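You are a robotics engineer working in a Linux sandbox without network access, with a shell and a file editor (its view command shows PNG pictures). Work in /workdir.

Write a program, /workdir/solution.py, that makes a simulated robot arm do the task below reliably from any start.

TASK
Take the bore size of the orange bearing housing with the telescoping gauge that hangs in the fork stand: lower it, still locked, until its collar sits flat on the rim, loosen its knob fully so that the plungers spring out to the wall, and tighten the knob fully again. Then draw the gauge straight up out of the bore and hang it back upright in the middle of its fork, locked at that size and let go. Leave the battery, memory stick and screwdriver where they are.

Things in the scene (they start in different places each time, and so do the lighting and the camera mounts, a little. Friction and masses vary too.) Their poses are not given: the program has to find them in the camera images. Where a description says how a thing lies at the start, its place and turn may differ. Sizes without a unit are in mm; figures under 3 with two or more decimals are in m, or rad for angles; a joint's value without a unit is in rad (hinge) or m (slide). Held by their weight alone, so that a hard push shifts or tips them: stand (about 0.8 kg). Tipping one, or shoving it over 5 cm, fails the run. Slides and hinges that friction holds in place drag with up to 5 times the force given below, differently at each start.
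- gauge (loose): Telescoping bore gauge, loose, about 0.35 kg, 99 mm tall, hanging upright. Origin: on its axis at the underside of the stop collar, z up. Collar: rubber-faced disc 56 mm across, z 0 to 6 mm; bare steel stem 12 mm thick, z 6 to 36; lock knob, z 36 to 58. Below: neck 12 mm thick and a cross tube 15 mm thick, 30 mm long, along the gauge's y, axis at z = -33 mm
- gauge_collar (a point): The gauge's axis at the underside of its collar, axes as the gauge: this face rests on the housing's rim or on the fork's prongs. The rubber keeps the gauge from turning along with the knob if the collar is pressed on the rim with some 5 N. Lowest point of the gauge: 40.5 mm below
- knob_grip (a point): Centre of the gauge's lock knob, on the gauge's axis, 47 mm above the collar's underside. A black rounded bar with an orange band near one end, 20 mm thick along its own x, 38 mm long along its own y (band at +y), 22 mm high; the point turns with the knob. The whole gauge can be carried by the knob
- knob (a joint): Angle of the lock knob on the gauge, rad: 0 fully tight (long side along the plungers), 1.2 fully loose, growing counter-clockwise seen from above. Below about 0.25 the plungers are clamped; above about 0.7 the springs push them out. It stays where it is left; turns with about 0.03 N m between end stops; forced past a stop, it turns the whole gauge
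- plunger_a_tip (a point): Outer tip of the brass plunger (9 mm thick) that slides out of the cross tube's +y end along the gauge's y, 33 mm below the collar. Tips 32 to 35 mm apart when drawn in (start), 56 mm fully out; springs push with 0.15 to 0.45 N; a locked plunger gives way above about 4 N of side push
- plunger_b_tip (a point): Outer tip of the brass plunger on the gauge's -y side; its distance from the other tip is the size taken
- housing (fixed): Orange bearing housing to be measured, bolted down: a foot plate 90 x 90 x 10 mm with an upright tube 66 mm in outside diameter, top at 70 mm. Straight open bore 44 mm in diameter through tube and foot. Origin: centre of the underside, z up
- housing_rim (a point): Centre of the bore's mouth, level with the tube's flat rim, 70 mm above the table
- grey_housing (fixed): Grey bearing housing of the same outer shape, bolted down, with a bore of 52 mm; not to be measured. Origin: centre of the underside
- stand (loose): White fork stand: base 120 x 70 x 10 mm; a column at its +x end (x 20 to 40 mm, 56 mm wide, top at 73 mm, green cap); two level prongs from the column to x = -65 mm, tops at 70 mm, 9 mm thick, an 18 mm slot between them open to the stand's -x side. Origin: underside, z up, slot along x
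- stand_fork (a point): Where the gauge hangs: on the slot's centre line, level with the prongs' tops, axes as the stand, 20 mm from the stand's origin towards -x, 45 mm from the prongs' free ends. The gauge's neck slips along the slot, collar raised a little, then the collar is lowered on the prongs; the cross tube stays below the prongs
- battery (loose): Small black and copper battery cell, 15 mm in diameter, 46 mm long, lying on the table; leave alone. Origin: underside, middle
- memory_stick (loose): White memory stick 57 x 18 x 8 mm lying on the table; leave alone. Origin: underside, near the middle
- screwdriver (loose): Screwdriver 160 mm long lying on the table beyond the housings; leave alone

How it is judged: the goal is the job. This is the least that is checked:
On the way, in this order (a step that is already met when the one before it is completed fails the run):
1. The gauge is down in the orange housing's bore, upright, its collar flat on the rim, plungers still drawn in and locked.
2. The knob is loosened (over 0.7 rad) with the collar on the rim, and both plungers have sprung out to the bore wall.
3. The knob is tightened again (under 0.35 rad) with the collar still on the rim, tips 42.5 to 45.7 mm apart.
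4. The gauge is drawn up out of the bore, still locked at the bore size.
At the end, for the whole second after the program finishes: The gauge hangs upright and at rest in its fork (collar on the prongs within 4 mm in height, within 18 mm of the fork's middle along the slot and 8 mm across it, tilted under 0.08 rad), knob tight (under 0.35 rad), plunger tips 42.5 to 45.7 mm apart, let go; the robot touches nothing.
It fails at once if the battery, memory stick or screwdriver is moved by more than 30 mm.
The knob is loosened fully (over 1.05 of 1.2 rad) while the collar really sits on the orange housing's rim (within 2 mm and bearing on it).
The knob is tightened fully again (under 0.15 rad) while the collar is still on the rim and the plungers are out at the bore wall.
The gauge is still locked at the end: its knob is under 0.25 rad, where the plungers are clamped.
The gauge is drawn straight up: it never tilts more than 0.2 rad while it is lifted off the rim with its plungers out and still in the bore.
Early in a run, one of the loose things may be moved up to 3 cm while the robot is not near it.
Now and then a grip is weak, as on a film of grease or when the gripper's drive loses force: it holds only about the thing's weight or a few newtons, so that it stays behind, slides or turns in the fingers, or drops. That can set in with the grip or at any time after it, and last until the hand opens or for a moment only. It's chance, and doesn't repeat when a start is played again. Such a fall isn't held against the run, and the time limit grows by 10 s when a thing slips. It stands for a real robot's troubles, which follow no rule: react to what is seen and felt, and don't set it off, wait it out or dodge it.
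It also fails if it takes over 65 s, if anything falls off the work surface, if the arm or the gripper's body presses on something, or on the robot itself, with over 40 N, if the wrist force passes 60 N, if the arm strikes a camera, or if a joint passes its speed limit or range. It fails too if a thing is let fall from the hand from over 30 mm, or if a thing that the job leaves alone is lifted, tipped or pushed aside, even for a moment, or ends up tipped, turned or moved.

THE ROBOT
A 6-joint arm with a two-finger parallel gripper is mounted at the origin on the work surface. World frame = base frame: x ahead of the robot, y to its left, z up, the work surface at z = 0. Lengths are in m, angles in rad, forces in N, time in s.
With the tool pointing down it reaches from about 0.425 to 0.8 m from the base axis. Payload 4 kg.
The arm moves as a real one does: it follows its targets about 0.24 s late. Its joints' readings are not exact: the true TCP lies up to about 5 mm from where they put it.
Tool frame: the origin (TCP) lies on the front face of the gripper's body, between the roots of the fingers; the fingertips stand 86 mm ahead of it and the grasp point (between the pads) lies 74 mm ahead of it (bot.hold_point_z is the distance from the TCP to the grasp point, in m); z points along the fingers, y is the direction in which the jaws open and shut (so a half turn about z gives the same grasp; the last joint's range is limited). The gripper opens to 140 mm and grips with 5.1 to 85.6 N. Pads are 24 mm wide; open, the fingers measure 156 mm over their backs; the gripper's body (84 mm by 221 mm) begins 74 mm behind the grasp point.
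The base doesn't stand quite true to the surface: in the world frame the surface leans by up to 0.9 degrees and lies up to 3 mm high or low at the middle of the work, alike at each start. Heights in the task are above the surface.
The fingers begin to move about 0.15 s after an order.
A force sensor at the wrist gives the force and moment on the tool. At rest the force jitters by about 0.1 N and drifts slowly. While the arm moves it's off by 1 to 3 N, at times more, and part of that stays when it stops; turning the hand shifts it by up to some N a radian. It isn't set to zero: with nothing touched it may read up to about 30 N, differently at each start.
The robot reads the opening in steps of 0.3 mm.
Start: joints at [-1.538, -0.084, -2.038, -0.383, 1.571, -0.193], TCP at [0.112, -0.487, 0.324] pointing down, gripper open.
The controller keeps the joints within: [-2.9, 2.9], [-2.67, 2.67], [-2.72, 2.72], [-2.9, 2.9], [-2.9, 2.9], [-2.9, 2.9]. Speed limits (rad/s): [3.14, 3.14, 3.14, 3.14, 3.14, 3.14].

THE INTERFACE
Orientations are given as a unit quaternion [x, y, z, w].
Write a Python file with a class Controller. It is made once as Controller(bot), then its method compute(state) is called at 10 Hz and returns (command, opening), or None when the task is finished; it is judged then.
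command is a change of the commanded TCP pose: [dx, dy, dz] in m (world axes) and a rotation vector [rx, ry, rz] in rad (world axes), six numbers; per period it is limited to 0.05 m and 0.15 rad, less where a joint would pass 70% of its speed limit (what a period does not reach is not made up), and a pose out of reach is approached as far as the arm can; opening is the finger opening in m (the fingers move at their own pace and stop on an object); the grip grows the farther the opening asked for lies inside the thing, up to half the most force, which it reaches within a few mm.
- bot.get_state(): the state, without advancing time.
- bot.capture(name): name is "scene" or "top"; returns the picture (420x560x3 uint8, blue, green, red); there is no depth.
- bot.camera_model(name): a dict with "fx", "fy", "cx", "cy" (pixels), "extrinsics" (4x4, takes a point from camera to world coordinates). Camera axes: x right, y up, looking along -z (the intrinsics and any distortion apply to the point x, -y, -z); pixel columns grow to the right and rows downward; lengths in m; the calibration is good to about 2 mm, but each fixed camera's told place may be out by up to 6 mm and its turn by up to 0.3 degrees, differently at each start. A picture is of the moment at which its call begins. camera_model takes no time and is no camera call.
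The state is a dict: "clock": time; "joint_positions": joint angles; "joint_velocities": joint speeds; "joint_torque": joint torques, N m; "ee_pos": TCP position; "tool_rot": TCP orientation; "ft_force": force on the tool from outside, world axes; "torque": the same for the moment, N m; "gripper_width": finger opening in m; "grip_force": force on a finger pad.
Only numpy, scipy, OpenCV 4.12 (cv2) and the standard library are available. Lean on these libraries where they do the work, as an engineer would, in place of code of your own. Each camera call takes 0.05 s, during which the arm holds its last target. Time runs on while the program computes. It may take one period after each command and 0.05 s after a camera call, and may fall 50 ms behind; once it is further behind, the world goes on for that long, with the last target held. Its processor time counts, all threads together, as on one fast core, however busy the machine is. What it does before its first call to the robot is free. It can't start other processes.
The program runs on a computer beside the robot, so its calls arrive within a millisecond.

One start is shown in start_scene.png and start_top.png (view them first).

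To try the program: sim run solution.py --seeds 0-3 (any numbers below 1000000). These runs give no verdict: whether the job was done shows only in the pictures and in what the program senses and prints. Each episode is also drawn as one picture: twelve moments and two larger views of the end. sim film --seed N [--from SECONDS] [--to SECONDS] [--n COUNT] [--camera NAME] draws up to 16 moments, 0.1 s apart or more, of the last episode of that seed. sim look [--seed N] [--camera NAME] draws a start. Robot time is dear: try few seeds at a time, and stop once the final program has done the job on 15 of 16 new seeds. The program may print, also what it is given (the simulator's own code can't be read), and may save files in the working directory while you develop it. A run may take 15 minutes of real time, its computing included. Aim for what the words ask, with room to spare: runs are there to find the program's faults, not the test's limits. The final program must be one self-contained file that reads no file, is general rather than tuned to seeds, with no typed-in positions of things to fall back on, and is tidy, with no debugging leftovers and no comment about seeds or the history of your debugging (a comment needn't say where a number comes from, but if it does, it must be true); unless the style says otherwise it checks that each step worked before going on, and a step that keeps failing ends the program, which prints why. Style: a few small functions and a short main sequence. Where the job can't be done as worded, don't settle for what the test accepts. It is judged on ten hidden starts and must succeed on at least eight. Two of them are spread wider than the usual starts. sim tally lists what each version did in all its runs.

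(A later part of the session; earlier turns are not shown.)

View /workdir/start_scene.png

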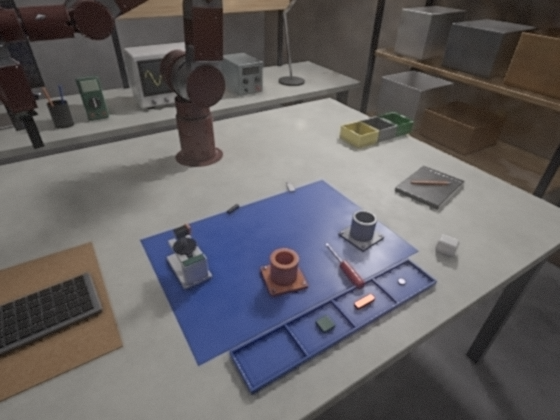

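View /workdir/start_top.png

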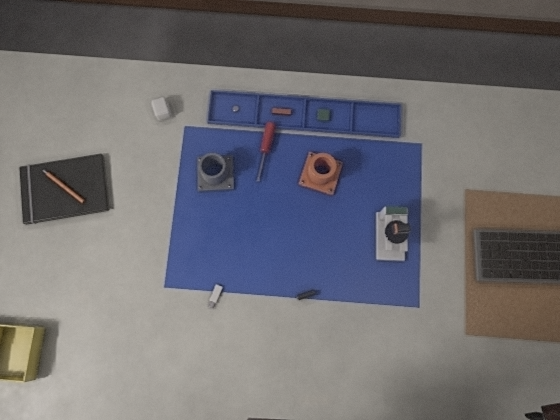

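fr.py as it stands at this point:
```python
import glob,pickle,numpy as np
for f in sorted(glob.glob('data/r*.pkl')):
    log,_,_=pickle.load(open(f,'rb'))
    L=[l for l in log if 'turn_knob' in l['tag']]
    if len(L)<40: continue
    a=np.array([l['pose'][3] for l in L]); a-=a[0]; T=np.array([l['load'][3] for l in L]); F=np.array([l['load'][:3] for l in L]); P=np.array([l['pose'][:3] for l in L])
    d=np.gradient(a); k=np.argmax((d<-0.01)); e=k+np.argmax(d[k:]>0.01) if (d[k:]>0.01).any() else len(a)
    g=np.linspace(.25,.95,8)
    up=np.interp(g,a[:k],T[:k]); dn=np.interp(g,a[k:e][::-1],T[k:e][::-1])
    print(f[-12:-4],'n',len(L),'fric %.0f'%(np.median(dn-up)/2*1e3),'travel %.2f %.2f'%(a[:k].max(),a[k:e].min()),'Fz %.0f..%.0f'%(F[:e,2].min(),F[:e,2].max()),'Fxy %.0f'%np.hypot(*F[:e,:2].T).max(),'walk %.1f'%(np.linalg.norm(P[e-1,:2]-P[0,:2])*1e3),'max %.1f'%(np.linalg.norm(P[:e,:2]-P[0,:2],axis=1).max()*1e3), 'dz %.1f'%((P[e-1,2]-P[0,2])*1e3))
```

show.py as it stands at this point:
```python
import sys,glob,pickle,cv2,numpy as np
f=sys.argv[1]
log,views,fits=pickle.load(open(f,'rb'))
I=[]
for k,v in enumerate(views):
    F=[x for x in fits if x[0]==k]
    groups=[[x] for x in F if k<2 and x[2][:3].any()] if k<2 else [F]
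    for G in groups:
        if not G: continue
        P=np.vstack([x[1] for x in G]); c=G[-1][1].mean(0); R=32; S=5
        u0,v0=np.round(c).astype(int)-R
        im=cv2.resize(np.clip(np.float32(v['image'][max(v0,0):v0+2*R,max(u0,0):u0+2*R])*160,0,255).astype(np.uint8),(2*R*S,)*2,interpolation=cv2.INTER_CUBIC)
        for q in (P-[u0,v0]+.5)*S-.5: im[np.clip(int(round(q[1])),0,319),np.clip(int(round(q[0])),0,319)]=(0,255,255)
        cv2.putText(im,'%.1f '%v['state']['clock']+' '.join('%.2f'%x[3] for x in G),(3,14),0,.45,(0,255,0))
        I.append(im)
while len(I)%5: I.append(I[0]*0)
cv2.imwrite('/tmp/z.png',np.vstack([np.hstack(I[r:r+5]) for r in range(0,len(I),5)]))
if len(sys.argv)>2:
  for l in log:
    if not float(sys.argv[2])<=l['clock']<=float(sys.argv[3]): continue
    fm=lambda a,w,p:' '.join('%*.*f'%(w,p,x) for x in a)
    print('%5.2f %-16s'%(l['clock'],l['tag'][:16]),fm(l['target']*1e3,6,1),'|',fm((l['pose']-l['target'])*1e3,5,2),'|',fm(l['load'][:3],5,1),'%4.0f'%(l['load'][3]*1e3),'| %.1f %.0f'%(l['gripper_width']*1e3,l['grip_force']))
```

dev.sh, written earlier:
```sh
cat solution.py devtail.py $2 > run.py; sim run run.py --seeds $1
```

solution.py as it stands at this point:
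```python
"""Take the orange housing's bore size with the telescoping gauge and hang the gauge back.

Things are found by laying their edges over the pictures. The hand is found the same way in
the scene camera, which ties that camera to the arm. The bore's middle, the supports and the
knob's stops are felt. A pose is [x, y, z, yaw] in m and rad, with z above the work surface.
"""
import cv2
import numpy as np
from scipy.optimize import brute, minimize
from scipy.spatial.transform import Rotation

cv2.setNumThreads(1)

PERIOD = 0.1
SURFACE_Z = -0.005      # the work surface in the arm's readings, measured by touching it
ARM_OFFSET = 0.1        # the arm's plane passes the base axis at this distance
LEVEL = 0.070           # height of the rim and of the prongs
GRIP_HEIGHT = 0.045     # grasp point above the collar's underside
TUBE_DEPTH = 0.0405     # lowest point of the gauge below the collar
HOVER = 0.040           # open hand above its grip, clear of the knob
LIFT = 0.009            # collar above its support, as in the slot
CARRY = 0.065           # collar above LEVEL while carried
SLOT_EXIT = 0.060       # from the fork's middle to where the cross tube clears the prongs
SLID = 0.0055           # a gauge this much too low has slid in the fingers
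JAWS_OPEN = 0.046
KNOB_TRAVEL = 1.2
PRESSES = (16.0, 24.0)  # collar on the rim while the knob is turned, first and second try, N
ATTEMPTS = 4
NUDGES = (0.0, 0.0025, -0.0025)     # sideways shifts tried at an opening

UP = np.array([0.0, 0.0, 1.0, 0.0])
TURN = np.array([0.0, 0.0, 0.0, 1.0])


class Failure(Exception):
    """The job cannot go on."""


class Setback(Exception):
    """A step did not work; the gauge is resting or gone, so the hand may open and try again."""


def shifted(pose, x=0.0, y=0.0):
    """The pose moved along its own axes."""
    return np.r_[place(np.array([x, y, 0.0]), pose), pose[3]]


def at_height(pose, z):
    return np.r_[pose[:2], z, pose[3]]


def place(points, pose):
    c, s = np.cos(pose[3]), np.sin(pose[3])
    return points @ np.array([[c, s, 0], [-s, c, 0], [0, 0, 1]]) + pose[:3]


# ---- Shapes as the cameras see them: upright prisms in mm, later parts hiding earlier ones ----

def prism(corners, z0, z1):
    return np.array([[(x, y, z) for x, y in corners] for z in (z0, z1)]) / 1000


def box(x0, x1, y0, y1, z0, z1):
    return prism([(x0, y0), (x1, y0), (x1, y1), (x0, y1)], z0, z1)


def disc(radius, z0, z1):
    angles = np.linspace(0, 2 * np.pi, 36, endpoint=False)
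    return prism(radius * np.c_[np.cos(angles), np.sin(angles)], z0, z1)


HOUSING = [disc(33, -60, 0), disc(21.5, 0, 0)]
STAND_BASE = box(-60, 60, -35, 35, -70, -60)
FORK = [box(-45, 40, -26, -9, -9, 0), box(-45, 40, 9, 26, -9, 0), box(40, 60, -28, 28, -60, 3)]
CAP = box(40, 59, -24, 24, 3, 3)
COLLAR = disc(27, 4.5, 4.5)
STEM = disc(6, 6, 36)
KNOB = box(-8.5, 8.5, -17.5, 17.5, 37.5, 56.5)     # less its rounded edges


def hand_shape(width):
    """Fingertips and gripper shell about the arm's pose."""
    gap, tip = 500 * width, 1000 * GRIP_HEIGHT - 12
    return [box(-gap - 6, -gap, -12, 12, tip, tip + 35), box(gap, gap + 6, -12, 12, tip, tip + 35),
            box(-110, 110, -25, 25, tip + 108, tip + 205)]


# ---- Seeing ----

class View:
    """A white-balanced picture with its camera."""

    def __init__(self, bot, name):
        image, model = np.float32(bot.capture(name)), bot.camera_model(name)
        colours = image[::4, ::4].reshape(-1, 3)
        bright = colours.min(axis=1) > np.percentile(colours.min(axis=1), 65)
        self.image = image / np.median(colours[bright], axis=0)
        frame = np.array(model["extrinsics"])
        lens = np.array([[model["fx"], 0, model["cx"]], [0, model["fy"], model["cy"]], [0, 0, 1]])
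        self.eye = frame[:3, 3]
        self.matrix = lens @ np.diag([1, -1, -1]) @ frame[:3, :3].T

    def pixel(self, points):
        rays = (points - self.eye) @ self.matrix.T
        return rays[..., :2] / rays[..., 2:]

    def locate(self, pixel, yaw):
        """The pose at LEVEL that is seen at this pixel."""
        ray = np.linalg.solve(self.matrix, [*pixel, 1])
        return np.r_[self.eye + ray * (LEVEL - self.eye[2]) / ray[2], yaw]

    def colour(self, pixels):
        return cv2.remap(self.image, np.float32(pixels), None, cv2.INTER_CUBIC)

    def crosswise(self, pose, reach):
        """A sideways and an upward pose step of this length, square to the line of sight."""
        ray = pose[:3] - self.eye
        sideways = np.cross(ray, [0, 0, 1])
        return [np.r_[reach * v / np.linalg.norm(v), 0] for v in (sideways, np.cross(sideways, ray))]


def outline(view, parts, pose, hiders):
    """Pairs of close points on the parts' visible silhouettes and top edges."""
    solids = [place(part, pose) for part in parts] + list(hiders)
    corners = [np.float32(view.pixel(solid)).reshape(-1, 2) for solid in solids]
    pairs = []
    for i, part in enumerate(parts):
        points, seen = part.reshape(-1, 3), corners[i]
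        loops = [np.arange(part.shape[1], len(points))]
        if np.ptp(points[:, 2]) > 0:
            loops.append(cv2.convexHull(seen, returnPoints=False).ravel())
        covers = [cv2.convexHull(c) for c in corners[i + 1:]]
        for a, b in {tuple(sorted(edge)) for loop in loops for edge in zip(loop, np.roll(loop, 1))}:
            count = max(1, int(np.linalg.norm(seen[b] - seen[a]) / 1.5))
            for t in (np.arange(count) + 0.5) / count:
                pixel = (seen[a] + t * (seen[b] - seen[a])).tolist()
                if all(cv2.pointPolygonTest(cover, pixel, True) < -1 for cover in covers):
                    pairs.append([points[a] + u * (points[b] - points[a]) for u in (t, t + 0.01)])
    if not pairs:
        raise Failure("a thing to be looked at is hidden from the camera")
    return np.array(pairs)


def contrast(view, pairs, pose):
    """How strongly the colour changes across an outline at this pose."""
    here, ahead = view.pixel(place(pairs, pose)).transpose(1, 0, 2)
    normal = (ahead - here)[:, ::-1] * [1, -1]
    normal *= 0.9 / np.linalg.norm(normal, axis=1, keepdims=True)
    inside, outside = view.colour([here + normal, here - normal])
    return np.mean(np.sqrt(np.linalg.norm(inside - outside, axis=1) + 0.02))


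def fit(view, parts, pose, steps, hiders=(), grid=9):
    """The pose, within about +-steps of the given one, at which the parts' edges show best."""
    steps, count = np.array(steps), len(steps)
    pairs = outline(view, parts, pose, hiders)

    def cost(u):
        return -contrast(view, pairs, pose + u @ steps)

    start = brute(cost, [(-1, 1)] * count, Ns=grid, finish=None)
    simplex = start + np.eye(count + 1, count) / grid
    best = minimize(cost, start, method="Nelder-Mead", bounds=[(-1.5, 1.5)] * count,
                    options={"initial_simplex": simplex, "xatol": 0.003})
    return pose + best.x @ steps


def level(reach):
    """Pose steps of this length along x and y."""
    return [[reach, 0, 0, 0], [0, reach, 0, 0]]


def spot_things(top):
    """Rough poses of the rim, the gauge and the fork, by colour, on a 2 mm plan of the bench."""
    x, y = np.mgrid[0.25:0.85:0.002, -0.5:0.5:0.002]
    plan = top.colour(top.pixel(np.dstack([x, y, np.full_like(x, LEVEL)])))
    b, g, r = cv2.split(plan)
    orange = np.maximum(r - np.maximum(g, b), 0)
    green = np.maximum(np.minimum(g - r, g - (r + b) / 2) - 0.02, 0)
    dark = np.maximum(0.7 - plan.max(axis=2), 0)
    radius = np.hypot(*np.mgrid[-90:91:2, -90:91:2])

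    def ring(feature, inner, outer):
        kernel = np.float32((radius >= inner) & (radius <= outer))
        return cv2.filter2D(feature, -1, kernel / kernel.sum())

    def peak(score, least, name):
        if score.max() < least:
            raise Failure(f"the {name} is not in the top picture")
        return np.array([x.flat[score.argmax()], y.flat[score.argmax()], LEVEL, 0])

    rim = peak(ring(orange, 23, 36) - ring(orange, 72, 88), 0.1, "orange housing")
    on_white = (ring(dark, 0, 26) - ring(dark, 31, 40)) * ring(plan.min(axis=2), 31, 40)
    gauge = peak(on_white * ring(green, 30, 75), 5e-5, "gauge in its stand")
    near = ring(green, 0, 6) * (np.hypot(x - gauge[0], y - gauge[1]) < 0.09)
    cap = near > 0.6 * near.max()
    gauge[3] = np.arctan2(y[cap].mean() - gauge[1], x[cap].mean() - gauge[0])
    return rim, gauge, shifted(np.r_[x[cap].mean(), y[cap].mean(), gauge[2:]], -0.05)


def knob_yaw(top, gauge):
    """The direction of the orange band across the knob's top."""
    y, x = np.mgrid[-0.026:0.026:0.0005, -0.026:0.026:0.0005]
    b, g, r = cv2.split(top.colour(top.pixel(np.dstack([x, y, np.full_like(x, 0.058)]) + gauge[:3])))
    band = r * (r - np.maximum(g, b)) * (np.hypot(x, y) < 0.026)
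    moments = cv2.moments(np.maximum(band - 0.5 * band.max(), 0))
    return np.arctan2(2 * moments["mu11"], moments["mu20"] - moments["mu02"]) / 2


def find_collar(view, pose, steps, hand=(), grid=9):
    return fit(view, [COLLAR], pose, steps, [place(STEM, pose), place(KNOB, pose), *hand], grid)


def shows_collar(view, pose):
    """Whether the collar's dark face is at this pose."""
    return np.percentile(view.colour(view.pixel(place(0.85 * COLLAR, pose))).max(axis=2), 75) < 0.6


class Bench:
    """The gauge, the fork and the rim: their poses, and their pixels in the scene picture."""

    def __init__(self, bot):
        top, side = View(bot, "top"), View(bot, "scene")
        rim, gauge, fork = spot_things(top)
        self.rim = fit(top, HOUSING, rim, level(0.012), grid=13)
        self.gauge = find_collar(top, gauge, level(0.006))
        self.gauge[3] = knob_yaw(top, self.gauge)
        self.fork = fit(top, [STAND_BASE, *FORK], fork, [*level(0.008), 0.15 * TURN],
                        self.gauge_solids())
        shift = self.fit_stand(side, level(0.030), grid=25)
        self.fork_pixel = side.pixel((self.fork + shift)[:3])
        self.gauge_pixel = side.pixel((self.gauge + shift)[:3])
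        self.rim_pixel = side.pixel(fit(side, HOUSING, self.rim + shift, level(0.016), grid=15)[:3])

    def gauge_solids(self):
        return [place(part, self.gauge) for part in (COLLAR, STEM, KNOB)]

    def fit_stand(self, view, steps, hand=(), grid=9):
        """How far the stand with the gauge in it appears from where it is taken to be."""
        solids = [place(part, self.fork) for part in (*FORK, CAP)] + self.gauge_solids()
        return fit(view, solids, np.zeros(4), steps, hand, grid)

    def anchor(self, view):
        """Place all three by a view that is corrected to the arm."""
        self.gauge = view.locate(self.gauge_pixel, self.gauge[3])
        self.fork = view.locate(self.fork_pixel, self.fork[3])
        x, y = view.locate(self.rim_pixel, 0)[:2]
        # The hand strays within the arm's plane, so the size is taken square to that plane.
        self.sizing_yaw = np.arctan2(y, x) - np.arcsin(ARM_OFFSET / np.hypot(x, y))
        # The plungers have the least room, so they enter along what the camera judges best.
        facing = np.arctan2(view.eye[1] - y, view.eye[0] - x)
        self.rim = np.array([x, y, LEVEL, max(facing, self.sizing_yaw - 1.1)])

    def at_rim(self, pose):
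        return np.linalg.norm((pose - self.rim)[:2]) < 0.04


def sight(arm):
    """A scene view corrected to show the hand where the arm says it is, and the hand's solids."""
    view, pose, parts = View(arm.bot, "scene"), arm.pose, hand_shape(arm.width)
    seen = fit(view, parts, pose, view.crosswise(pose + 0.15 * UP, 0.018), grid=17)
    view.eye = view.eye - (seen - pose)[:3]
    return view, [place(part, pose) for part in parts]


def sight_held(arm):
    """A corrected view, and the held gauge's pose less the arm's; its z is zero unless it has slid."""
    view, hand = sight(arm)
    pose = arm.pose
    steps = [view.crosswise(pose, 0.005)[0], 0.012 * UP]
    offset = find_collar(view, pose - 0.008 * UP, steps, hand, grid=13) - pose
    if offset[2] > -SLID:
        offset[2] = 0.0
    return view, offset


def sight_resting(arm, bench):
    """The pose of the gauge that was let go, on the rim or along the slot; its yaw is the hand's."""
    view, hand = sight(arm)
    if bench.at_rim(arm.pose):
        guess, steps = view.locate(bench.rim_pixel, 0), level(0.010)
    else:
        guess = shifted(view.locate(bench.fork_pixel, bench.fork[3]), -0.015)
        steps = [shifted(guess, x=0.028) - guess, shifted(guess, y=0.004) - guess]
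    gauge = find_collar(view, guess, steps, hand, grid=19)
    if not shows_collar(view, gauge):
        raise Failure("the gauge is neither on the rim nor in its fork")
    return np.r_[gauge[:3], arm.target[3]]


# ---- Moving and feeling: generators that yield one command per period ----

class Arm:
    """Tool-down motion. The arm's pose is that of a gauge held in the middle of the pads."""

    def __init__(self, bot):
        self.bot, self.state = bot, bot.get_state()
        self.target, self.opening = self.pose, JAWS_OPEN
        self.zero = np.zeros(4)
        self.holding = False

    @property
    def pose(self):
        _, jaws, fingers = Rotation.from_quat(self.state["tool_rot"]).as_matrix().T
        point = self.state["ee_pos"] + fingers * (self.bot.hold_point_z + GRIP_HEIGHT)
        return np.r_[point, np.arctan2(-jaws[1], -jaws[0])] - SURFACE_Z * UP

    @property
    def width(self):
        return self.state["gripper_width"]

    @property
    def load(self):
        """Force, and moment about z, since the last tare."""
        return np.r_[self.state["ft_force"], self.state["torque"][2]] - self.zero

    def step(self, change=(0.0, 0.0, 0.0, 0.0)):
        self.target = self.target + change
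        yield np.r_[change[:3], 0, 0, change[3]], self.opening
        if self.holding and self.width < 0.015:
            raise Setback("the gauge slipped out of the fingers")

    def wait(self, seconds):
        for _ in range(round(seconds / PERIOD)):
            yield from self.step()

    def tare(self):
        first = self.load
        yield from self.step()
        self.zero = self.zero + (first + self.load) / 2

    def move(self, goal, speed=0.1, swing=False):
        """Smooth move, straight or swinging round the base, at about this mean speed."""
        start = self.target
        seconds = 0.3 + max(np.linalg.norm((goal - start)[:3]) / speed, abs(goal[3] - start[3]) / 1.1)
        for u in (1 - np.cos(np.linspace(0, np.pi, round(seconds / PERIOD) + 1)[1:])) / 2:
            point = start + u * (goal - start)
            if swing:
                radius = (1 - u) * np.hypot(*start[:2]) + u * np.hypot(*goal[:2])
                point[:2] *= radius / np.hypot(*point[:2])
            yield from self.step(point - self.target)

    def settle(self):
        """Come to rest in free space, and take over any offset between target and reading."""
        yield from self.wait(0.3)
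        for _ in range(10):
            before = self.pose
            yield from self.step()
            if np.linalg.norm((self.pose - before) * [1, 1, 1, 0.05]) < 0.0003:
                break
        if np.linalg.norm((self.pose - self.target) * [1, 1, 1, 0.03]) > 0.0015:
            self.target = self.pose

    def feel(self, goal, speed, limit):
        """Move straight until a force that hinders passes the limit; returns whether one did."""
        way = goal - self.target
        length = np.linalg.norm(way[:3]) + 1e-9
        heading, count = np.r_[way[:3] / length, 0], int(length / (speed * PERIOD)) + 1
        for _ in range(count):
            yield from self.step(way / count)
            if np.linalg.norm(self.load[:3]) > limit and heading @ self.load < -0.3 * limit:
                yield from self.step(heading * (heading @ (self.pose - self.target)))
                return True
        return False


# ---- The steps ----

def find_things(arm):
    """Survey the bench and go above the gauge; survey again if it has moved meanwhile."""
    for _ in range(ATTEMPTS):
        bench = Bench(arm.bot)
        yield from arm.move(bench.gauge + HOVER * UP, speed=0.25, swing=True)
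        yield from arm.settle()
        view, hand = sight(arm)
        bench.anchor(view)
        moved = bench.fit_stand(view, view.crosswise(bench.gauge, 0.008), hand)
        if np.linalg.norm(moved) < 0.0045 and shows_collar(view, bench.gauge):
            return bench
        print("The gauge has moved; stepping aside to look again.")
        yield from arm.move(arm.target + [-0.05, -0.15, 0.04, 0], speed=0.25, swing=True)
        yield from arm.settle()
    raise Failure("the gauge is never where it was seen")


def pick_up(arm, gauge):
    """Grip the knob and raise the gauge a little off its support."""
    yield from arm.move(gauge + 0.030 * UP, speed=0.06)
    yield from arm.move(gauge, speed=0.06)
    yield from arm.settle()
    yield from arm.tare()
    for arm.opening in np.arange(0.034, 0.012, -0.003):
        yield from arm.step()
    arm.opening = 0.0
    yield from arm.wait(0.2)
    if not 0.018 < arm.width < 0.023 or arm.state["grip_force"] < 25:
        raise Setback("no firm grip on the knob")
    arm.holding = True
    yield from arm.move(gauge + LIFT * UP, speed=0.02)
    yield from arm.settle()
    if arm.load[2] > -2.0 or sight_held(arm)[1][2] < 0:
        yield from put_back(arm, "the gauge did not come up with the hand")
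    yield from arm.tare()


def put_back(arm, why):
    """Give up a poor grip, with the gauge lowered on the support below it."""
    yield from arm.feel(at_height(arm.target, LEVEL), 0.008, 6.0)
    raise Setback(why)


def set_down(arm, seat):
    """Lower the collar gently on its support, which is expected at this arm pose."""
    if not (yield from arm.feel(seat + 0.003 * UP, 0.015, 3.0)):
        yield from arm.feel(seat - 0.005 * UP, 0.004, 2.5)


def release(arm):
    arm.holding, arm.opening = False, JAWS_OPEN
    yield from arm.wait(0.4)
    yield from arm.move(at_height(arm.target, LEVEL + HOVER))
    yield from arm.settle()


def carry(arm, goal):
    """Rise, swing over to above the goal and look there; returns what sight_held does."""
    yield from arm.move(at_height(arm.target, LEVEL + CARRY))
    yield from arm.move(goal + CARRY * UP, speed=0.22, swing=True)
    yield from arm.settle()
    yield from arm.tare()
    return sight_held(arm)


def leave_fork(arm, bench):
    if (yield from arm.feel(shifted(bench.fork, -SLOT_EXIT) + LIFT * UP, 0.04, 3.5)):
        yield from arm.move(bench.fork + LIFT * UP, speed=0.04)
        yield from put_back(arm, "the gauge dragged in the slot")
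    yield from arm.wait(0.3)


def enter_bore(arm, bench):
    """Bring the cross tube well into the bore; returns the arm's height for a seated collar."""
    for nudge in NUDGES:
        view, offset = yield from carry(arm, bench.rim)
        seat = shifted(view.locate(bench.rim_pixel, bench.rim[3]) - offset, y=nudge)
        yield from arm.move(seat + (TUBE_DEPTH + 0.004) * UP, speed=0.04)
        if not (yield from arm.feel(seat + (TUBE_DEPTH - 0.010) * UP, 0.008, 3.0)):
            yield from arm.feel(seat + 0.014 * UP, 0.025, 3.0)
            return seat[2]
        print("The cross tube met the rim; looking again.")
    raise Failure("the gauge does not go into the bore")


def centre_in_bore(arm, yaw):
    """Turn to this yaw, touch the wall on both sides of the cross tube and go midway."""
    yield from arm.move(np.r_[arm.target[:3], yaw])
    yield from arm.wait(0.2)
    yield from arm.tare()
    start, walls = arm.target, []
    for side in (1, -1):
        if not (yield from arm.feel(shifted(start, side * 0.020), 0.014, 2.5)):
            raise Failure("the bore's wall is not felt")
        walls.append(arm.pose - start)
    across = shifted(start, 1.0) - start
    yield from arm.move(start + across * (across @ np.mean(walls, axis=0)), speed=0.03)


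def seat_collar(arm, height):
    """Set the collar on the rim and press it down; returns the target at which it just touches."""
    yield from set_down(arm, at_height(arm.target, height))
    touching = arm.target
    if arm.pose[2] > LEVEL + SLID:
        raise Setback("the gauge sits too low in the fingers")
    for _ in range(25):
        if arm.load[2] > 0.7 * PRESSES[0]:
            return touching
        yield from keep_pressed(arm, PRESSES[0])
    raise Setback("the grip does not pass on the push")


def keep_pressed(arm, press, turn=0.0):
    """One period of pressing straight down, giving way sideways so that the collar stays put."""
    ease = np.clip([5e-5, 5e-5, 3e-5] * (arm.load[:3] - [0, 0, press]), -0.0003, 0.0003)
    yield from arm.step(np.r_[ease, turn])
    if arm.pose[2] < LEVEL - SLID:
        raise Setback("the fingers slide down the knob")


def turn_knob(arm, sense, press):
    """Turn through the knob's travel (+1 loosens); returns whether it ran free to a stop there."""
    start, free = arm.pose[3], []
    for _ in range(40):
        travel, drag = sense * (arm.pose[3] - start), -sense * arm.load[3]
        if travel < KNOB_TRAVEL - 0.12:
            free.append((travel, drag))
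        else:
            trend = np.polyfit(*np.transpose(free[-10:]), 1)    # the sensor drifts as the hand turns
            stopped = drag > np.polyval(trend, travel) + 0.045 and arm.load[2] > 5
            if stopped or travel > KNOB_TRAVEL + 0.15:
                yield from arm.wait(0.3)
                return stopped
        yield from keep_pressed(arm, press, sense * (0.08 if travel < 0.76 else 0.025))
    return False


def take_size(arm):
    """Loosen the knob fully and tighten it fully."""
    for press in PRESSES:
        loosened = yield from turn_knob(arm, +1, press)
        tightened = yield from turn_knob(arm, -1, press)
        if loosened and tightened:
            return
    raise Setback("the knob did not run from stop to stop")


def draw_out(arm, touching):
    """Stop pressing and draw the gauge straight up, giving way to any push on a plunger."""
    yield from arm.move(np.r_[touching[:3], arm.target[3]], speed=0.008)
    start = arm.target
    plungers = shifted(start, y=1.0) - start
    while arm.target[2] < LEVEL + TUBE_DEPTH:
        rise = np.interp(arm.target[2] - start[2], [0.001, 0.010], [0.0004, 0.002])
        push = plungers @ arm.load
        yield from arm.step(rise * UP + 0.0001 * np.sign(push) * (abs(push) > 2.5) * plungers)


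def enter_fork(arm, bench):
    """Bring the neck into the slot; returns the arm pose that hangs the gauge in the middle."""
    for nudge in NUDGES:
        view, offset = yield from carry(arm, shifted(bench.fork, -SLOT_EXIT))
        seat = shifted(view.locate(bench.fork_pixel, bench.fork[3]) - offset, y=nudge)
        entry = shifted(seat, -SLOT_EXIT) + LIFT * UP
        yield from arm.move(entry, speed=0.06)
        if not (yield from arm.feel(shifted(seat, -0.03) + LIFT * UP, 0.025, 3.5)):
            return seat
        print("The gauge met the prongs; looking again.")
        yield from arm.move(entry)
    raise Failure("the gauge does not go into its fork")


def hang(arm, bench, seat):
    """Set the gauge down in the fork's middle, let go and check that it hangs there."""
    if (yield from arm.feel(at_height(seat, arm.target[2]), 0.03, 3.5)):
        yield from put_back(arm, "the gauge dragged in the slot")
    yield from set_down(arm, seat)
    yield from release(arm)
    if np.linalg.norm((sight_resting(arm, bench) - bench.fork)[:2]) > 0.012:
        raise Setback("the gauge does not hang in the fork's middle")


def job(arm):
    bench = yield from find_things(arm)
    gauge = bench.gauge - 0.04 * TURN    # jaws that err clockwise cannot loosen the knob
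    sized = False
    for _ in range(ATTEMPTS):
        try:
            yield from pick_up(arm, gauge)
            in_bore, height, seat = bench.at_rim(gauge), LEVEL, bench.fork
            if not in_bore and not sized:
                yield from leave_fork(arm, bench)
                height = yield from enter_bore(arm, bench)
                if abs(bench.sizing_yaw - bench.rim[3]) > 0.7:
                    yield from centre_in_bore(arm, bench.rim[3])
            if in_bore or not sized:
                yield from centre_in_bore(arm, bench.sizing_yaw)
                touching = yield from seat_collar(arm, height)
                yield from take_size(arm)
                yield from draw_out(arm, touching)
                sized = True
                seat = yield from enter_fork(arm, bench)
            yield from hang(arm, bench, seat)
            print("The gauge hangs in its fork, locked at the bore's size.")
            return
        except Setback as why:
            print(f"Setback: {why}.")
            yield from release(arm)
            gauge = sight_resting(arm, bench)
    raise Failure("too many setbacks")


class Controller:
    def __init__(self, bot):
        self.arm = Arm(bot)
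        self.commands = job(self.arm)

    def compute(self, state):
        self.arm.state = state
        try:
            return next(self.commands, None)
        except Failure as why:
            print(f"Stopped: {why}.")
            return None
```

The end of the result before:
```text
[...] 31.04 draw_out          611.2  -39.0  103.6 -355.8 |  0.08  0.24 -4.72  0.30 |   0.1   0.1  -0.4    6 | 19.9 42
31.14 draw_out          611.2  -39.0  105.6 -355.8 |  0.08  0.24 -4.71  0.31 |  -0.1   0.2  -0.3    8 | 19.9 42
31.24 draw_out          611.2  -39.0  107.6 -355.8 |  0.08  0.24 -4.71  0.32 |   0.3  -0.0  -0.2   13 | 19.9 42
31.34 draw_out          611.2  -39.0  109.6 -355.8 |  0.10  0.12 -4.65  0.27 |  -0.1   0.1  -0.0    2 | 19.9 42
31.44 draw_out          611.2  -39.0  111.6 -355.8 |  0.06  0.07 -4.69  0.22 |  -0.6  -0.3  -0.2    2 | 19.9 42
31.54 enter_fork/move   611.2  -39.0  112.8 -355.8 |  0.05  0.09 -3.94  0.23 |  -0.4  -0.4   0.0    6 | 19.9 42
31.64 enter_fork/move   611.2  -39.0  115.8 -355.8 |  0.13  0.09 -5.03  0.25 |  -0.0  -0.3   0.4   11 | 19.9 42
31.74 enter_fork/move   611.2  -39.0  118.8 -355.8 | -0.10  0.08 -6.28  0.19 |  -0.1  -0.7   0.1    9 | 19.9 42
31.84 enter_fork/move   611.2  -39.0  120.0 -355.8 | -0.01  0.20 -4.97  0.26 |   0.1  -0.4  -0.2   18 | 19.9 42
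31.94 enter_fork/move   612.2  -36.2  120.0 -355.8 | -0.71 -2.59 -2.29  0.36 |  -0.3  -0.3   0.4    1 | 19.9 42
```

```bash
cd /workdir && sed -i 's/np.clip(\[5e-5, 5e-5, 3e-5\] \* /np.clip(3e-5 * /' solution.py && sh dev.sh 25,29,32,33 size.py | grep -v "mm/N\|drawn\|Stopped"; python3 fr.py | tail -5
```

```text
seed 25: ran (50.58 s, 0.33 s of it while the program computed)
  peaks (forces smoothed over 0.04 s; joint_speed as a share of its limit): {'wrist_N': 18.68, 'joint_speed': 0.4}
  printed:
    SIZE 43.85806843470624 offset 0.6602260080518542
    held [-0.1 -0.8] dz -0.5 | 7s w 19.9 | held [-0. -0.] dz 1.2 | 21s centre [ 3.8 -4. ] | 26s centre [-1.6 -0.5] | z 71.2 | turn True 1.20 | turn True -1.28
    F out 1.0 mouth 0.4 probe 6.2 in 0.0 0.0 min q3 -2.46 q6 2.69
    data/r1799218696601647882.pkl
seed 29: ran (44.28 s, 0.23 s of it while the program computed)
  peaks (forces smoothed over 0.04 s; joint_speed as a share of its limit): {'wrist_N': 24.96, 'joint_speed': 0.32}
  printed:
    SIZE 43.243860943218564 offset 0.19299198604889184
    held [-0.1 -1.1] dz 1.3 | 7s w 19.9 | held [-0.4 -0.7] dz -0.6 | 20s centre [-1.9  0.2] | z 70.5 | turn True 1.28 | turn True -1.28
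    F out 0.9 mouth 0.7 probe 7.1 in 0.0 0.0 min q3 -2.50 q6 1.98
    data/r1799218691451404189.pkl
seed 32: ran (51.45 s, 0.4 s of it while the program computed)
  peaks (forces smoothed over 0.04 s; joint_speed as a share of its limit): {'wrist_N': 14.43, 'joint_speed': 0.39}
  printed:
    SIZE 43.83656096985409 offset -0.07174392229125984
    held [0.1 0.5] dz 0.9 | 8s w 19.9 | held [0.3 0.3] dz 1.1 | 22s centre [ 3.  -3.1] | 27s centre [1.  0.1] | z 70.7 | turn True 1.23 | turn True -1.28
    F out 0.8 mouth 0.5 probe 5.6 in 0.0 0.0 min q3 -2.05 q6 2.52
    data/r1799218697303288520.pkl
seed 33: ran (44.51 s, 0.36 s of it while the program computed)
  peaks (forces smoothed over 0.04 s; joint_speed as a share of its limit): {'wrist_N': 19.58, 'joint_speed': 0.29}
  printed:
    SIZE 43.46014220364381 offset 0.1207040975815081
    held [-0.  -0.2] dz 0.1 | 8s w 19.9 | held [-0.6 -0.8] dz -2.0 | 20s centre [ 0.2 -0. ] | z 70.3 | turn True 1.15 | turn True -1.30
    F out 0.8 mouth 0.5 probe 5.7 in 0.0 0.0 min q3 -2.19 q6 2.05
    data/r1799218692491183837.pkl
4 run
51543376 n 53 fric 69 travel 1.18 -0.12 Fz 11..22 Fxy 11 walk 0.2 max 2.1 dz -0.0
51404189 n 56 fric 42 travel 1.28 0.01 Fz 10..25 Fxy 13 walk 1.1 max 1.1 dz 0.1
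91183837 n 52 fric 65 travel 1.15 -0.14 Fz 11..20 Fxy 11 walk 0.8 max 1.1 dz 0.1
01647882 n 53 fric 56 travel 1.20 -0.07 Fz 12..20 Fxy 10 walk 0.2 max 1.1 dz 0.0
03288520 n 54 fric 29 travel 1.23 -0.04 Fz 9..17 Fxy 8 walk 0.3 max 1.0 dz -0.0
```

```bash
cd /workdir && python3 show.py data/r1799218691451404189.pkl 16.5 32 | cut -c1-125
```

```text
16.58 centre_in_bore/c  433.7   45.3   84.0 -122.5 |  0.43  0.26  0.08 -11.15 |  -0.1   0.4   0.4   20 | 19.9 43
16.68 centre_in_bore/c  435.0   45.1   84.0 -122.5 | -0.92  0.42  0.04 -4.57 |  -0.1  -0.3  -0.1   -7 | 19.9 43
16.78 centre_in_bore/c  436.3   44.9   84.0 -122.5 | -2.41  0.61 -0.36 -1.69 |   0.1  -0.4   0.0   -5 | 19.9 43
16.88 centre_in_bore/c  437.7   44.8   84.0 -122.5 | -3.03  0.69 -0.54 -0.48 |   0.0  -0.1   0.0   -6 | 19.9 43
16.98 centre_in_bore/c  439.0   44.6   84.0 -122.5 | -2.78  0.67 -0.18  0.03 |   0.1  -0.0   0.1   -8 | 19.9 43
17.08 centre_in_bore/c  440.3   44.5   84.0 -122.5 | -2.74  0.67 -0.10  0.25 |   0.2  -0.1  -0.2   -4 | 19.9 43
17.18 centre_in_bore/c  441.6   44.3   84.0 -122.5 | -2.67  0.62 -0.02  0.25 |   0.3  -0.5   0.1   -7 | 19.9 43
17.28 centre_in_bore/c  443.0   44.1   84.0 -122.5 | -2.83  0.41 -0.13  0.21 |  -0.5  -0.7   0.1   -3 | 19.9 43
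17.38 centre_in_bore/c  444.3   44.0   84.0 -122.5 | -3.31  0.23 -0.51  0.15 |  -2.2  -1.5   0.0    5 | 19.9 43
17.48 centre_in_bore/c  441.0   44.4   84.0 -122.5 |  0.89 -0.58 -0.81  0.06 |  -3.5  -2.2   0.1   31 | 19.9 43
17.58 centre_in_bore/c  439.6   44.5   84.0 -122.5 |  2.41 -0.85 -0.85  0.05 |  -3.7  -2.3  -0.5   10 | 19.9 43
17.68 centre_in_bore/c  438.3   44.7   84.0 -122.5 |  3.30 -0.88 -0.47 -0.11 |  -2.2  -2.4  -0.6  -15 | 19.9 43
17.78 centre_in_bore/c  436.9   44.9   84.0 -122.5 |  3.71 -0.39 -0.01 -0.05 |  -1.6  -2.0  -0.4   -1 | 19.9 43
17.88 centre_in_bore/c  435.6   45.0   84.0 -122.5 |  4.04 -0.00  0.35 -0.00 |  -0.5  -1.3  -0.3  -12 | 19.9 43
17.98 centre_in_bore/c  434.2   45.2   84.0 -122.5 |  4.17  0.34  0.50  0.16 |   0.2  -0.2  -0.1   -9 | 19.9 43
18.08 centre_in_bore/c  432.8   45.4   84.0 -122.5 |  3.98  0.35  0.37  0.16 |   0.0  -0.5  -0.5   -8 | 19.9 43
18.18 centre_in_bore/c  431.5   45.5   84.0 -122.5 |  3.76  0.22  0.21  0.25 |  -0.3  -0.6  -0.4   -7 | 19.9 43
18.28 centre_in_bore/c  430.1   45.7   84.0 -122.5 |  3.65  0.11  0.14  0.36 |  -0.2  -0.5  -0.7   -9 | 19.9 43
18.38 centre_in_bore/c  428.8   45.9   84.0 -122.5 |  3.58  0.03  0.09  0.43 |  -0.1  -0.3  -0.3   -8 | 19.9 43
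18.48 centre_in_bore/c  427.4   46.0   84.0 -122.5 |  3.54 -0.01  0.07  0.49 |   0.0  -0.1  -0.6  -16 | 19.9 43
18.58 centre_in_bore/c  426.1   46.2   84.0 -122.5 |  3.52 -0.05  0.06  0.53 |   0.1  -0.3   0.0  -12 | 19.9 43
18.68 centre_in_bore/c  424.7   46.4   84.0 -122.5 |  3.52 -0.08  0.06  0.55 |   0.2  -0.3  -0.2   -1 | 19.9 43
18.78 centre_in_bore/c  423.3   46.5   84.0 -122.5 |  3.54 -0.09  0.08  0.45 |   0.0  -0.4  -0.3   -2 | 19.9 43
18.88 centre_in_bore/c  422.0   46.7   84.0 -122.5 |  3.57 -0.13  0.10  0.40 |   0.1  -0.3  -0.1   -7 | 19.9 43
18.98 centre_in_bore/c  420.6   46.9   84.0 -122.5 |  3.82 -0.52  0.33  0.16 |   1.1  -1.1  -0.2  -12 | 19.9 43
19.08 centre_in_bore/c  419.3   47.0   84.0 -122.5 |  4.14 -0.88  0.62 -0.08 |   1.9  -1.5  -0.2  -29 | 19.9 43
19.18 centre_in_bore/c  417.9   47.2   84.0 -122.5 |  4.46 -1.21  0.89 -0.33 |   3.3  -2.6  -0.6  -43 | 19.9 43
19.28 centre_in_bore/c  422.5   46.7   84.0 -122.5 | -0.91 -0.63  1.29 -0.40 |   6.2  -3.5  -1.8  -51 | 19.9 43
19.38 centre_in_bore/c  423.1   46.6   84.0 -122.5 | -1.42 -0.60  1.44 -0.43 |   5.2  -3.4  -0.6  -35 | 19.9 43
19.48 centre_in_bore/c  424.8   46.4   84.0 -122.5 | -2.35 -0.41  1.13 -0.28 |   2.5  -2.9   0.9  -32 | 19.9 43
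19.58 centre_in_bore/c  427.1   46.1   84.0 -122.5 | -4.11  0.03  0.28 -0.21 |   1.7  -3.1   0.4  -21 | 19.9 43
19.68 centre_in_bore/c  429.5   45.8   84.0 -122.5 | -5.22  0.79 -0.36  0.13 |   0.8  -2.5  -0.0  -12 | 19.9 43
19.78 centre_in_bore/c  431.2   45.6   84.0 -122.5 | -5.03  1.54 -0.64  0.59 |   0.0  -0.9  -0.3  -13 | 19.9 43
19.88 centre_in_bore/c  431.8   45.5   84.0 -122.5 | -3.56  1.75 -0.65  0.89 |  -0.0  -0.1  -0.2  -15 | 19.9 43
19.98 seat_collar/set_  431.8   45.5   82.6 -122.5 | -1.81  1.47  0.86  0.87 |   0.0  -0.4  -0.0   -6 | 19.9 43
20.08 seat_collar/set_  431.8   45.5   81.3 -122.5 | -0.90  1.06  1.90  0.82 |  -0.2  -0.6  -0.0  -11 | 19.9 43
20.18 seat_collar/set_  431.8   45.5   79.9 -122.5 | -0.31  0.90  2.54  0.86 |  -0.3  -0.1  -0.1  -12 | 19.9 43
20.28 seat_collar/set_  431.8   45.5   78.5 -122.5 |  0.28  0.74  3.07  0.87 |  -0.3  -0.6  -0.1   -6 | 19.9 43
20.38 seat_collar/set_  431.8   45.5   77.1 -122.5 |  0.85  0.59  3.55  0.84 |   0.4  -0.2   0.3   -6 | 19.9 43
20.48 seat_collar/set_  431.8   45.5   75.8 -122.5 |  0.51  0.59  3.28  0.79 |  -0.0  -0.3   0.0  -12 | 19.9 43
20.58 seat_collar/set_  431.8   45.5   74.4 -122.5 |  0.43  0.46  3.22  0.56 |   0.2  -0.5  -0.1   -2 | 19.9 43
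20.68 seat_collar/set_  431.8   45.5   73.0 -122.5 |  0.43  0.37  3.22  0.39 |   0.1  -0.5  -0.3  -10 | 19.9 43
20.78 seat_collar/set_  431.8   45.5   72.6 -122.5 |  0.39  0.32  2.20  0.27 |   0.0  -0.2  -0.3   -8 | 19.9 43
20.88 seat_collar/set_  431.8   45.5   72.2 -122.5 |  0.27  0.29  1.38  0.19 |   0.1  -0.4  -0.1  -13 | 19.9 43
20.98 seat_collar/set_  431.8   45.5   71.9 -122.5 |  0.32  0.27  1.10  0.27 |  -0.1  -0.3  -0.2   -2 | 19.9 43
21.08 seat_collar/set_  431.8   45.5   71.5 -122.5 |  0.38  0.27  1.03  0.27 |  -0.1  -0.2  -0.1   -8 | 19.9 43
21.18 seat_collar/set_  431.8   45.5   71.1 -122.5 |  0.37  0.27  0.96  0.27 |   0.0  -0.2  -0.2   -9 | 19.9 43
21.28 seat_collar/set_  431.8   45.5   70.7 -122.5 |  0.36  0.27  0.93  0.27 |  -0.0  -0.4  -0.4   -7 | 19.9 43
21.38 seat_collar/set_  431.8   45.5   70.3 -122.5 |  0.35  0.27  0.90  0.35 |  -0.0  -0.4  -0.4   -4 | 19.9 43
21.48 seat_collar/set_  431.8   45.5   70.0 -122.5 |  0.34  0.25  0.89  0.35 |   0.1  -0.4  -0.3   -7 | 19.9 43
21.58 seat_collar/set_  431.8   45.5   69.6 -122.5 |  0.53  0.27  1.08  0.35 |  -1.1   0.1   2.1  -37 | 19.9 43
21.68 seat_collar/set_  431.8   45.5   69.2 -122.5 |  0.85  0.25  1.39  0.37 |  -2.2   0.4   4.8  -52 | 19.9 43
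21.78 seat_collar/set_  431.8   45.5   70.6 -122.5 |  1.16  0.21 -0.06  0.47 |  -3.7   0.6   8.5  -39 | 19.9 43
21.88 seat_collar/keep  431.7   45.5   70.4 -122.5 |  1.33  0.19  0.17  0.48 |  -3.4   0.5   8.3  -31 | 19.9 43
21.98 seat_collar/keep  431.6   45.5   70.1 -122.5 |  1.35  0.15  0.44  0.39 |  -0.8   0.2   6.6  -18 | 19.9 43
22.08 seat_collar/keep  431.6   45.5   69.8 -122.5 |  1.29  0.11  0.77  0.29 |   0.8  -0.0   5.5   -6 | 19.9 43
22.18 seat_collar/keep  431.6   45.5   69.5 -122.5 |  1.24  0.11  1.08  0.26 |   1.7  -0.1   5.8    9 | 19.9 43
22.28 seat_collar/keep  431.6   45.5   69.2 -122.5 |  1.16  0.11  1.38  0.26 |   2.4  -0.1   6.4   21 | 19.9 43
22.38 seat_collar/keep  431.7   45.5   68.9 -122.5 |  1.13  0.12  1.65  0.28 |   2.2   0.0   7.4   10 | 19.9 43
22.48 seat_collar/keep  431.8   45.5   68.7 -122.5 |  1.24  0.18  1.79  0.36 |  -1.5   0.7  13.2  -21 | 19.9 43
22.58 take_size/turn_k  431.7   45.6   68.6  -42.5 |  1.37  0.14  1.81 -78.57 |  -8.9   0.9  21.3  -53 | 19.9 43
22.68 take_size/turn_k  431.5   45.6   68.8   37.5 |  1.70  0.10  1.62 -133.86 | -12.5   1.3  25.2  -54 | 19.9 43
22.78 take_size/turn_k  431.2   45.6   69.0  117.5 |  2.03  0.05  1.35 -162.63 | -12.2   1.6  25.0  -46 | 19.9 43
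22.88 take_size/turn_k  430.9   45.7   69.3  197.5 |  2.35  0.01  1.09 -176.11 |  -9.8   1.1  24.2  -37 | 19.9 43
22.98 take_size/turn_k  430.6   45.7   69.6  277.5 |  2.61 -0.01  0.90 -182.26 |  -2.7   1.0  16.4  -36 | 19.9 43
23.08 take_size/turn_k  430.5   45.7   69.6  357.5 |  2.52 -0.01  0.97 -185.04 |   1.2   1.2  11.5  -37 | 19.9 43
23.18 take_size/turn_k  430.5   45.8   69.4  437.5 |  2.09  0.16  1.10 -186.02 |   1.3   1.1  10.3  -35 | 19.9 43
23.28 take_size/turn_k  430.6   45.8   69.3  517.5 |  1.87  0.19  1.27 -186.48 |   0.8   1.8  10.5  -21 | 19.9 43
23.38 take_size/turn_k  430.6   45.9   69.1  597.5 |  1.81  0.17  1.42 -186.73 |   0.1   1.7  12.4  -14 | 19.9 43
23.48 take_size/turn_k  430.6   45.9   69.0  677.5 |  1.80  0.13  1.52 -186.89 |   0.1   1.9  12.0  -10 | 19.9 43
23.58 take_size/turn_k  430.6   46.0   68.9  757.5 |  1.79  0.08  1.64 -187.03 |  -0.3   2.1  12.0   -3 | 19.9 43
23.68 take_size/turn_k  430.6   46.0   68.8  837.5 |  1.84  0.04  1.75 -187.14 |  -0.1   2.6  11.9    1 | 19.9 43
23.78 take_size/turn_k  430.6   46.1   68.6  862.5 |  1.91  0.01  1.85 -133.04 |  -0.9   2.8  13.7   21 | 19.9 43
23.88 take_size/turn_k  430.5   46.2   68.6  887.5 |  2.00 -0.04  1.90 -94.93 |  -2.6   2.9  15.4   29 | 19.9 43
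23.98 take_size/turn_k  430.5   46.3   68.5  912.5 |  2.11 -0.10  1.90 -75.15 |  -4.1   2.5  16.8   26 | 19.9 43
24.08 take_size/turn_k  430.3   46.4   68.6  937.5 |  2.26 -0.17  1.87 -65.97 |  -4.4   2.0  17.2   33 | 19.9 43
24.18 take_size/turn_k  430.2   46.4   68.6  962.5 |  2.39 -0.21  1.84 -61.97 |  -3.3   1.5  16.6   37 | 19.9 43
24.28 take_size/turn_k  430.1   46.5   68.6  987.5 |  2.50 -0.25  1.82 -60.31 |  -2.5   2.2  16.0   28 | 19.9 43
24.38 take_size/turn_k  430.0   46.5   68.6 1012.5 |  2.57 -0.30  1.82 -59.63 |  -1.7   1.2  15.6   44 | 19.9 43
24.48 take_size/turn_k  430.0   46.6   68.6 1037.5 |  2.63 -0.32  1.84 -59.43 |  -0.7   2.0  15.0   38 | 19.9 43
24.58 take_size/turn_k  430.0   46.6   68.6 1062.5 |  2.64 -0.37  1.87 -59.34 |  -0.3   1.7  14.9   52 | 19.9 43
24.68 take_size/turn_k  430.0   46.7   68.5 1087.5 |  2.65 -0.42  1.91 -59.35 |  -0.3   1.1  14.7   46 | 19.9 43
24.78 take_size/turn_k  429.9   46.7   68.5 1112.5 |  2.68 -0.44  1.96 -59.41 |   0.7   1.1  13.5   43 | 19.9 43
24.88 take_size/turn_k  430.0   46.7   68.4 1137.5 |  2.66 -0.46  2.03 -59.46 |   1.5   1.1  13.5   48 | 19.9 43
24.98 take_size/turn_k  430.0   46.8   68.4 1162.5 |  2.58 -0.47  2.10 -59.97 |   0.3   1.3  14.2  -28 | 19.9 43
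25.08 take_size/turn_k  430.0   46.8   68.4 1162.5 |  2.56 -0.48  2.09 -35.48 |  -0.6   0.9  14.7  -51 | 19.9 43
25.18 take_size/turn_k  430.0   46.8   68.4 1162.5 |  2.56 -0.48  2.10 -18.20 |  -0.4   1.1  14.4  -53 | 19.9 43
25.28 take_size/turn_k  430.0   46.8   68.4 1162.5 |  2.56 -0.48  2.10 -9.24 |  -0.8   1.1  14.4  -53 | 19.9 43
25.38 take_size/turn_k  430.0   46.8   68.3 1082.5 |  2.59 -0.51  2.14 74.09 |  -0.6   1.1  14.3  -46 | 19.9 43
25.48 take_size/turn_k  430.0   46.8   68.3 1002.5 |  2.60 -0.56  2.20 132.97 |  -0.5   0.7  14.3  147 | 19.9 43
25.58 take_size/turn_k  430.0   46.9   68.2  922.5 |  2.61 -0.61  2.25 162.50 |  -1.2   0.8  14.4  140 | 19.9 43
25.68 take_size/turn_k  429.9   46.9   68.2  842.5 |  2.63 -0.67  2.29 176.23 |  -1.7   0.7  15.3  134 | 19.9 43
25.78 take_size/turn_k  429.9   46.9   68.1  762.5 |  2.67 -0.73  2.30 182.34 |  -2.1   0.9  16.5  122 | 19.9 43
25.88 take_size/turn_k  429.8   46.9   68.2  682.5 |  2.72 -0.79  2.28 184.96 |  -3.2   0.5  17.0  116 | 19.9 43
25.98 take_size/turn_k  429.7   46.9   68.2  602.5 |  2.79 -0.83  2.25 186.05 |  -3.0   0.2  17.4  106 | 19.9 43
26.08 take_size/turn_k  429.6   47.0   68.2  522.5 |  2.85 -0.87  2.20 186.50 |  -2.8   0.4  18.8   90 | 19.9 43
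26.18 take_size/turn_k  429.5   47.0   68.3  442.5 |  2.91 -0.91  2.11 186.69 |  -3.1   0.1  19.1   91 | 19.9 43
26.28 take_size/turn_k  429.4   47.0   68.4  362.5 |  2.97 -0.94  2.02 186.78 |  -4.1   0.3  20.2   78 | 19.9 43
26.38 take_size/turn_k  429.3   47.0   68.5  282.5 |  3.05 -0.96  1.89 186.79 |  -3.1   0.3  19.8   75 | 19.9 43
26.48 take_size/turn_k  429.2   47.0   68.6  202.5 |  3.08 -0.97  1.81 186.73 |  -0.2  -0.2  15.8   71 | 19.9 43
26.58 take_size/turn_k  429.2   47.0   68.6  177.5 |  3.01 -0.98  1.85 132.50 |   1.3  -0.7  12.9   70 | 19.9 43
26.68 take_size/turn_k  429.3   47.0   68.5  152.5 |  2.89 -0.97  1.97 94.39 |   2.8  -0.8  12.5   54 | 19.9 43
26.78 take_size/turn_k  429.3   46.9   68.4  127.5 |  2.78 -0.95  2.08 74.65 |   2.1  -1.0  12.6   46 | 19.9 43
26.88 take_size/turn_k  429.4   46.9   68.3  102.5 |  2.70 -0.92  2.18 65.47 |   2.4  -0.7  12.7   56 | 19.9 43
26.98 take_size/turn_k  429.5   46.9   68.2   77.5 |  2.62 -0.90  2.27 61.43 |   2.0  -0.7  12.8   55 | 19.9 43
27.08 take_size/turn_k  429.5   46.9   68.1   52.5 |  2.56 -0.88  2.37 59.71 |   2.0  -0.6  13.3   36 | 19.9 43
27.18 take_size/turn_k  429.6   46.8   68.1   27.5 |  2.51 -0.86  2.43 59.01 |   1.5  -1.1  14.1   42 | 19.9 43
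27.28 take_size/turn_k  429.6   46.8   68.0    2.5 |  2.52 -0.82  2.45 58.80 |  -0.9  -0.8  16.7   39 | 19.9 43
27.38 take_size/turn_k  429.6   46.8   68.0  -22.5 |  2.56 -0.81  2.41 58.81 |  -3.1  -0.6  19.2   33 | 19.9 43
27.48 take_size/turn_k  429.5   46.8   68.1  -47.5 |  2.66 -0.79  2.30 58.85 |  -4.7  -0.5  20.7   41 | 19.9 43
27.58 take_size/turn_k  429.4   46.8   68.3  -72.5 |  2.79 -0.78  2.16 58.89 |  -4.9  -0.4  21.7   37 | 19.9 43
27.68 take_size/turn_k  429.2   46.7   68.4  -97.5 |  2.93 -0.76  1.99 58.95 |  -5.7  -0.1  21.7   41 | 19.9 43
27.78 take_size/turn_k  429.1   46.7   68.6 -122.5 |  3.11 -0.75  1.83 60.05 |  -3.3  -0.7  20.2  214 | 19.9 43
27.88 take_size/turn_k  429.1   46.7   68.6 -122.5 |  3.08 -0.82  1.88 34.74 |   0.5  -1.3  15.1  129 | 19.9 43
27.98 take_size/turn_k  429.1   46.7   68.6 -122.5 |  2.96 -0.97  1.92 17.34 |   2.0  -1.7  13.4  111 | 19.9 43
28.08 take_size/turn_k  429.1   46.7   68.6 -122.5 |  2.89 -1.05  1.95  8.36 |   2.3  -2.0  12.7  117 | 19.9 43
28.18 draw_out/move     429.2   46.7   68.7 -122.5 |  2.73 -1.02  1.86  4.17 |   2.5  -1.8  12.7  124 | 19.9 43
28.28 draw_out/move     429.6   46.5   69.0 -122.5 |  2.33 -0.86  1.59  2.34 |   2.8  -2.0  12.6  123 | 19.9 43
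28.38 draw_out/move     430.1   46.3   69.4 -122.5 |  1.76 -0.62  1.20  1.65 |   3.2  -2.0  12.7  126 | 19.9 43
28.48 draw_out/move     430.7   46.0   69.8 -122.5 |  1.15 -0.34  0.75  1.40 |   3.1  -1.7  12.5  118 | 19.9 43
28.58 draw_out/move     431.3   45.7   70.2 -122.5 |  0.62 -0.09  0.33  1.22 |   2.3  -1.0  12.3  112 | 19.9 43
28.68 draw_out/move     431.7   45.6   70.5 -122.5 |  0.27  0.09  0.03  1.03 |   1.2  -0.3  11.9  110 | 19.9 43
28.78 draw_out/move     431.8   45.5   70.6 -122.5 |  0.15  0.17 -0.09  0.95 |  -0.5   0.2  12.6  118 | 19.9 43
28.88 draw_out          431.8   45.5   71.0 -122.5 |  0.13  0.18 -0.50  1.13 |  -2.3   0.6  13.4  106 | 19.9 43
28.98 draw_out          431.8   45.5   71.4 -122.5 |  0.10  0.19 -0.88  1.01 |  -0.5   0.5  11.1   89 | 19.9 43
29.08 draw_out          431.8   45.5   71.8 -122.5 | -0.00  0.14 -1.21  0.81 |   2.0   0.1   7.3   73 | 19.9 43
29.18 draw_out          431.8   45.5   72.2 -122.5 | -0.28  0.21 -1.59  0.54 |   2.5   0.1   5.1   55 | 19.9 43
29.28 draw_out          431.8   45.5   72.7 -122.5 | -0.76  0.37 -2.08  0.54 |   2.0   0.1   3.5   39 | 19.9 43
29.38 draw_out          431.8   45.5   73.3 -122.5 | -1.27  0.40 -2.65  0.46 |   1.4  -0.3   1.3   16 | 19.9 43
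29.48 draw_out          431.8   45.5   74.0 -122.5 | -1.75  0.40 -3.25  0.37 |   0.7  -0.4  -0.7    0 | 19.9 43
29.58 draw_out          431.8   45.5   74.9 -122.5 | -1.39  0.38 -3.18  0.40 |  -0.1  -0.5  -0.6  -11 | 19.9 43
29.68 draw_out          431.8   45.5   75.9 -122.5 | -0.57  0.33 -2.75  0.40 |  -0.2  -0.2  -0.4  -17 | 19.9 43
29.78 draw_out          431.8   45.5   77.0 -122.5 | -0.27  0.30 -2.83  0.40 |  -0.3  -0.2  -0.5   -9 | 19.9 43
29.88 draw_out          431.8   45.5   78.4 -122.5 | -0.08  0.27 -3.07  0.40 |  -0.2  -0.1  -0.4  -16 | 19.9 43
29.98 draw_out          431.8   45.5   80.0 -122.5 |  0.06  0.26 -3.43  0.40 |  -0.3  -0.0  -0.4   -8 | 19.9 43
30.08 draw_out          431.8   45.5   81.9 -122.5 |  0.13  0.25 -3.94  0.39 |  -0.2  -0.5  -0.6  -10 | 19.9 43
30.18 draw_out          431.8   45.5   83.9 -122.5 |  0.17  0.25 -4.34  0.39 |  -0.2  -0.2  -0.2   -9 | 19.9 43
30.28 draw_out          431.8   45.5   85.9 -122.5 |  0.22  0.24 -4.53  0.39 |   0.2  -0.5   0.1   -7 | 19.9 43
30.38 draw_out          431.8   45.5   87.9 -122.5 |  0.26  0.24 -4.59  0.39 |  -0.0  -0.3  -0.2   -7 | 19.9 43
30.48 draw_out          431.8   45.5   89.9 -122.5 |  0.27  0.24 -4.63  0.39 |  -0.3  -0.8  -0.4   -1 | 19.9 43
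30.58 draw_out          431.8   45.5   91.9 -122.5 |  0.26  0.24 -4.65  0.38 |  -0.3  -0.7  -0.4  -21 | 19.9 43
30.68 draw_out          431.8   45.5   93.9 -122.5 |  0.26  0.24 -4.67  0.38 |  -0.2  -0.7  -0.5  -10 | 19.9 43
30.78 draw_out          431.8   45.5   95.9 -122.5 |  0.26  0.24 -4.68  0.38 |  -0.1  -0.7  -0.2   -7 | 19.9 43
30.88 draw_out          431.8   45.5   97.9 -122.5 |  0.25  0.24 -4.69  0.29 |  -0.1  -0.7  -0.3   -7 | 19.9 43
30.98 draw_out          431.8   45.5   99.9 -122.5 |  0.25  0.24 -4.69  0.29 |  -0.3  -0.5  -0.6   -8 | 19.9 43
31.08 draw_out          431.8   45.5  101.9 -122.5 |  0.25  0.24 -4.70  0.29 |  -0.2  -0.7  -0.3   -3 | 19.9 43
31.18 draw_out          431.8   45.5  103.9 -122.5 |  0.25  0.24 -4.70  0.29 |  -0.1  -0.7  -0.5   -8 | 19.9 43
31.28 draw_out          431.8   45.5  105.9 -122.5 |  0.25  0.24 -4.70  0.29 |  -0.3  -0.7  -0.3  -12 | 19.9 43
31.38 draw_out          431.8   45.5  107.9 -122.5 |  0.26  0.25 -4.70  0.28 |   0.1  -0.7  -0.4  -15 | 19.9 43
31.48 draw_out          431.8   45.5  109.9 -122.5 |  0.33  0.35 -4.63  0.32 |   0.0  -0.2  -0.4  -13 | 19.9 43
31.58 draw_out          431.8   45.5  111.9 -122.5 |  0.30  0.33 -4.66  0.30 |   0.1  -0.3  -0.5   -5 | 19.9 43
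31.68 enter_fork/move   431.8   45.5  113.1 -122.5 |  0.29  0.34 -3.87  0.31 |  -0.0  -0.3  -0.4  -15 | 19.9 43
31.78 enter_fork/move   431.8   45.5  116.0 -122.5 |  0.36  0.35 -4.88  0.32 |   0.0  -0.1   0.1  -11 | 19.9 43
31.88 enter_fork/move   431.8   45.5  118.8 -122.5 |  0.13  0.37 -6.03  0.31 |   0.1  -0.2  -0.2   -9 | 19.9 43
31.98 enter_fork/move   431.8   45.5  120.0 -122.5 |  0.20  0.35 -4.76  0.30 |   0.3  -0.2  -0.3  -13 | 19.9 43
```

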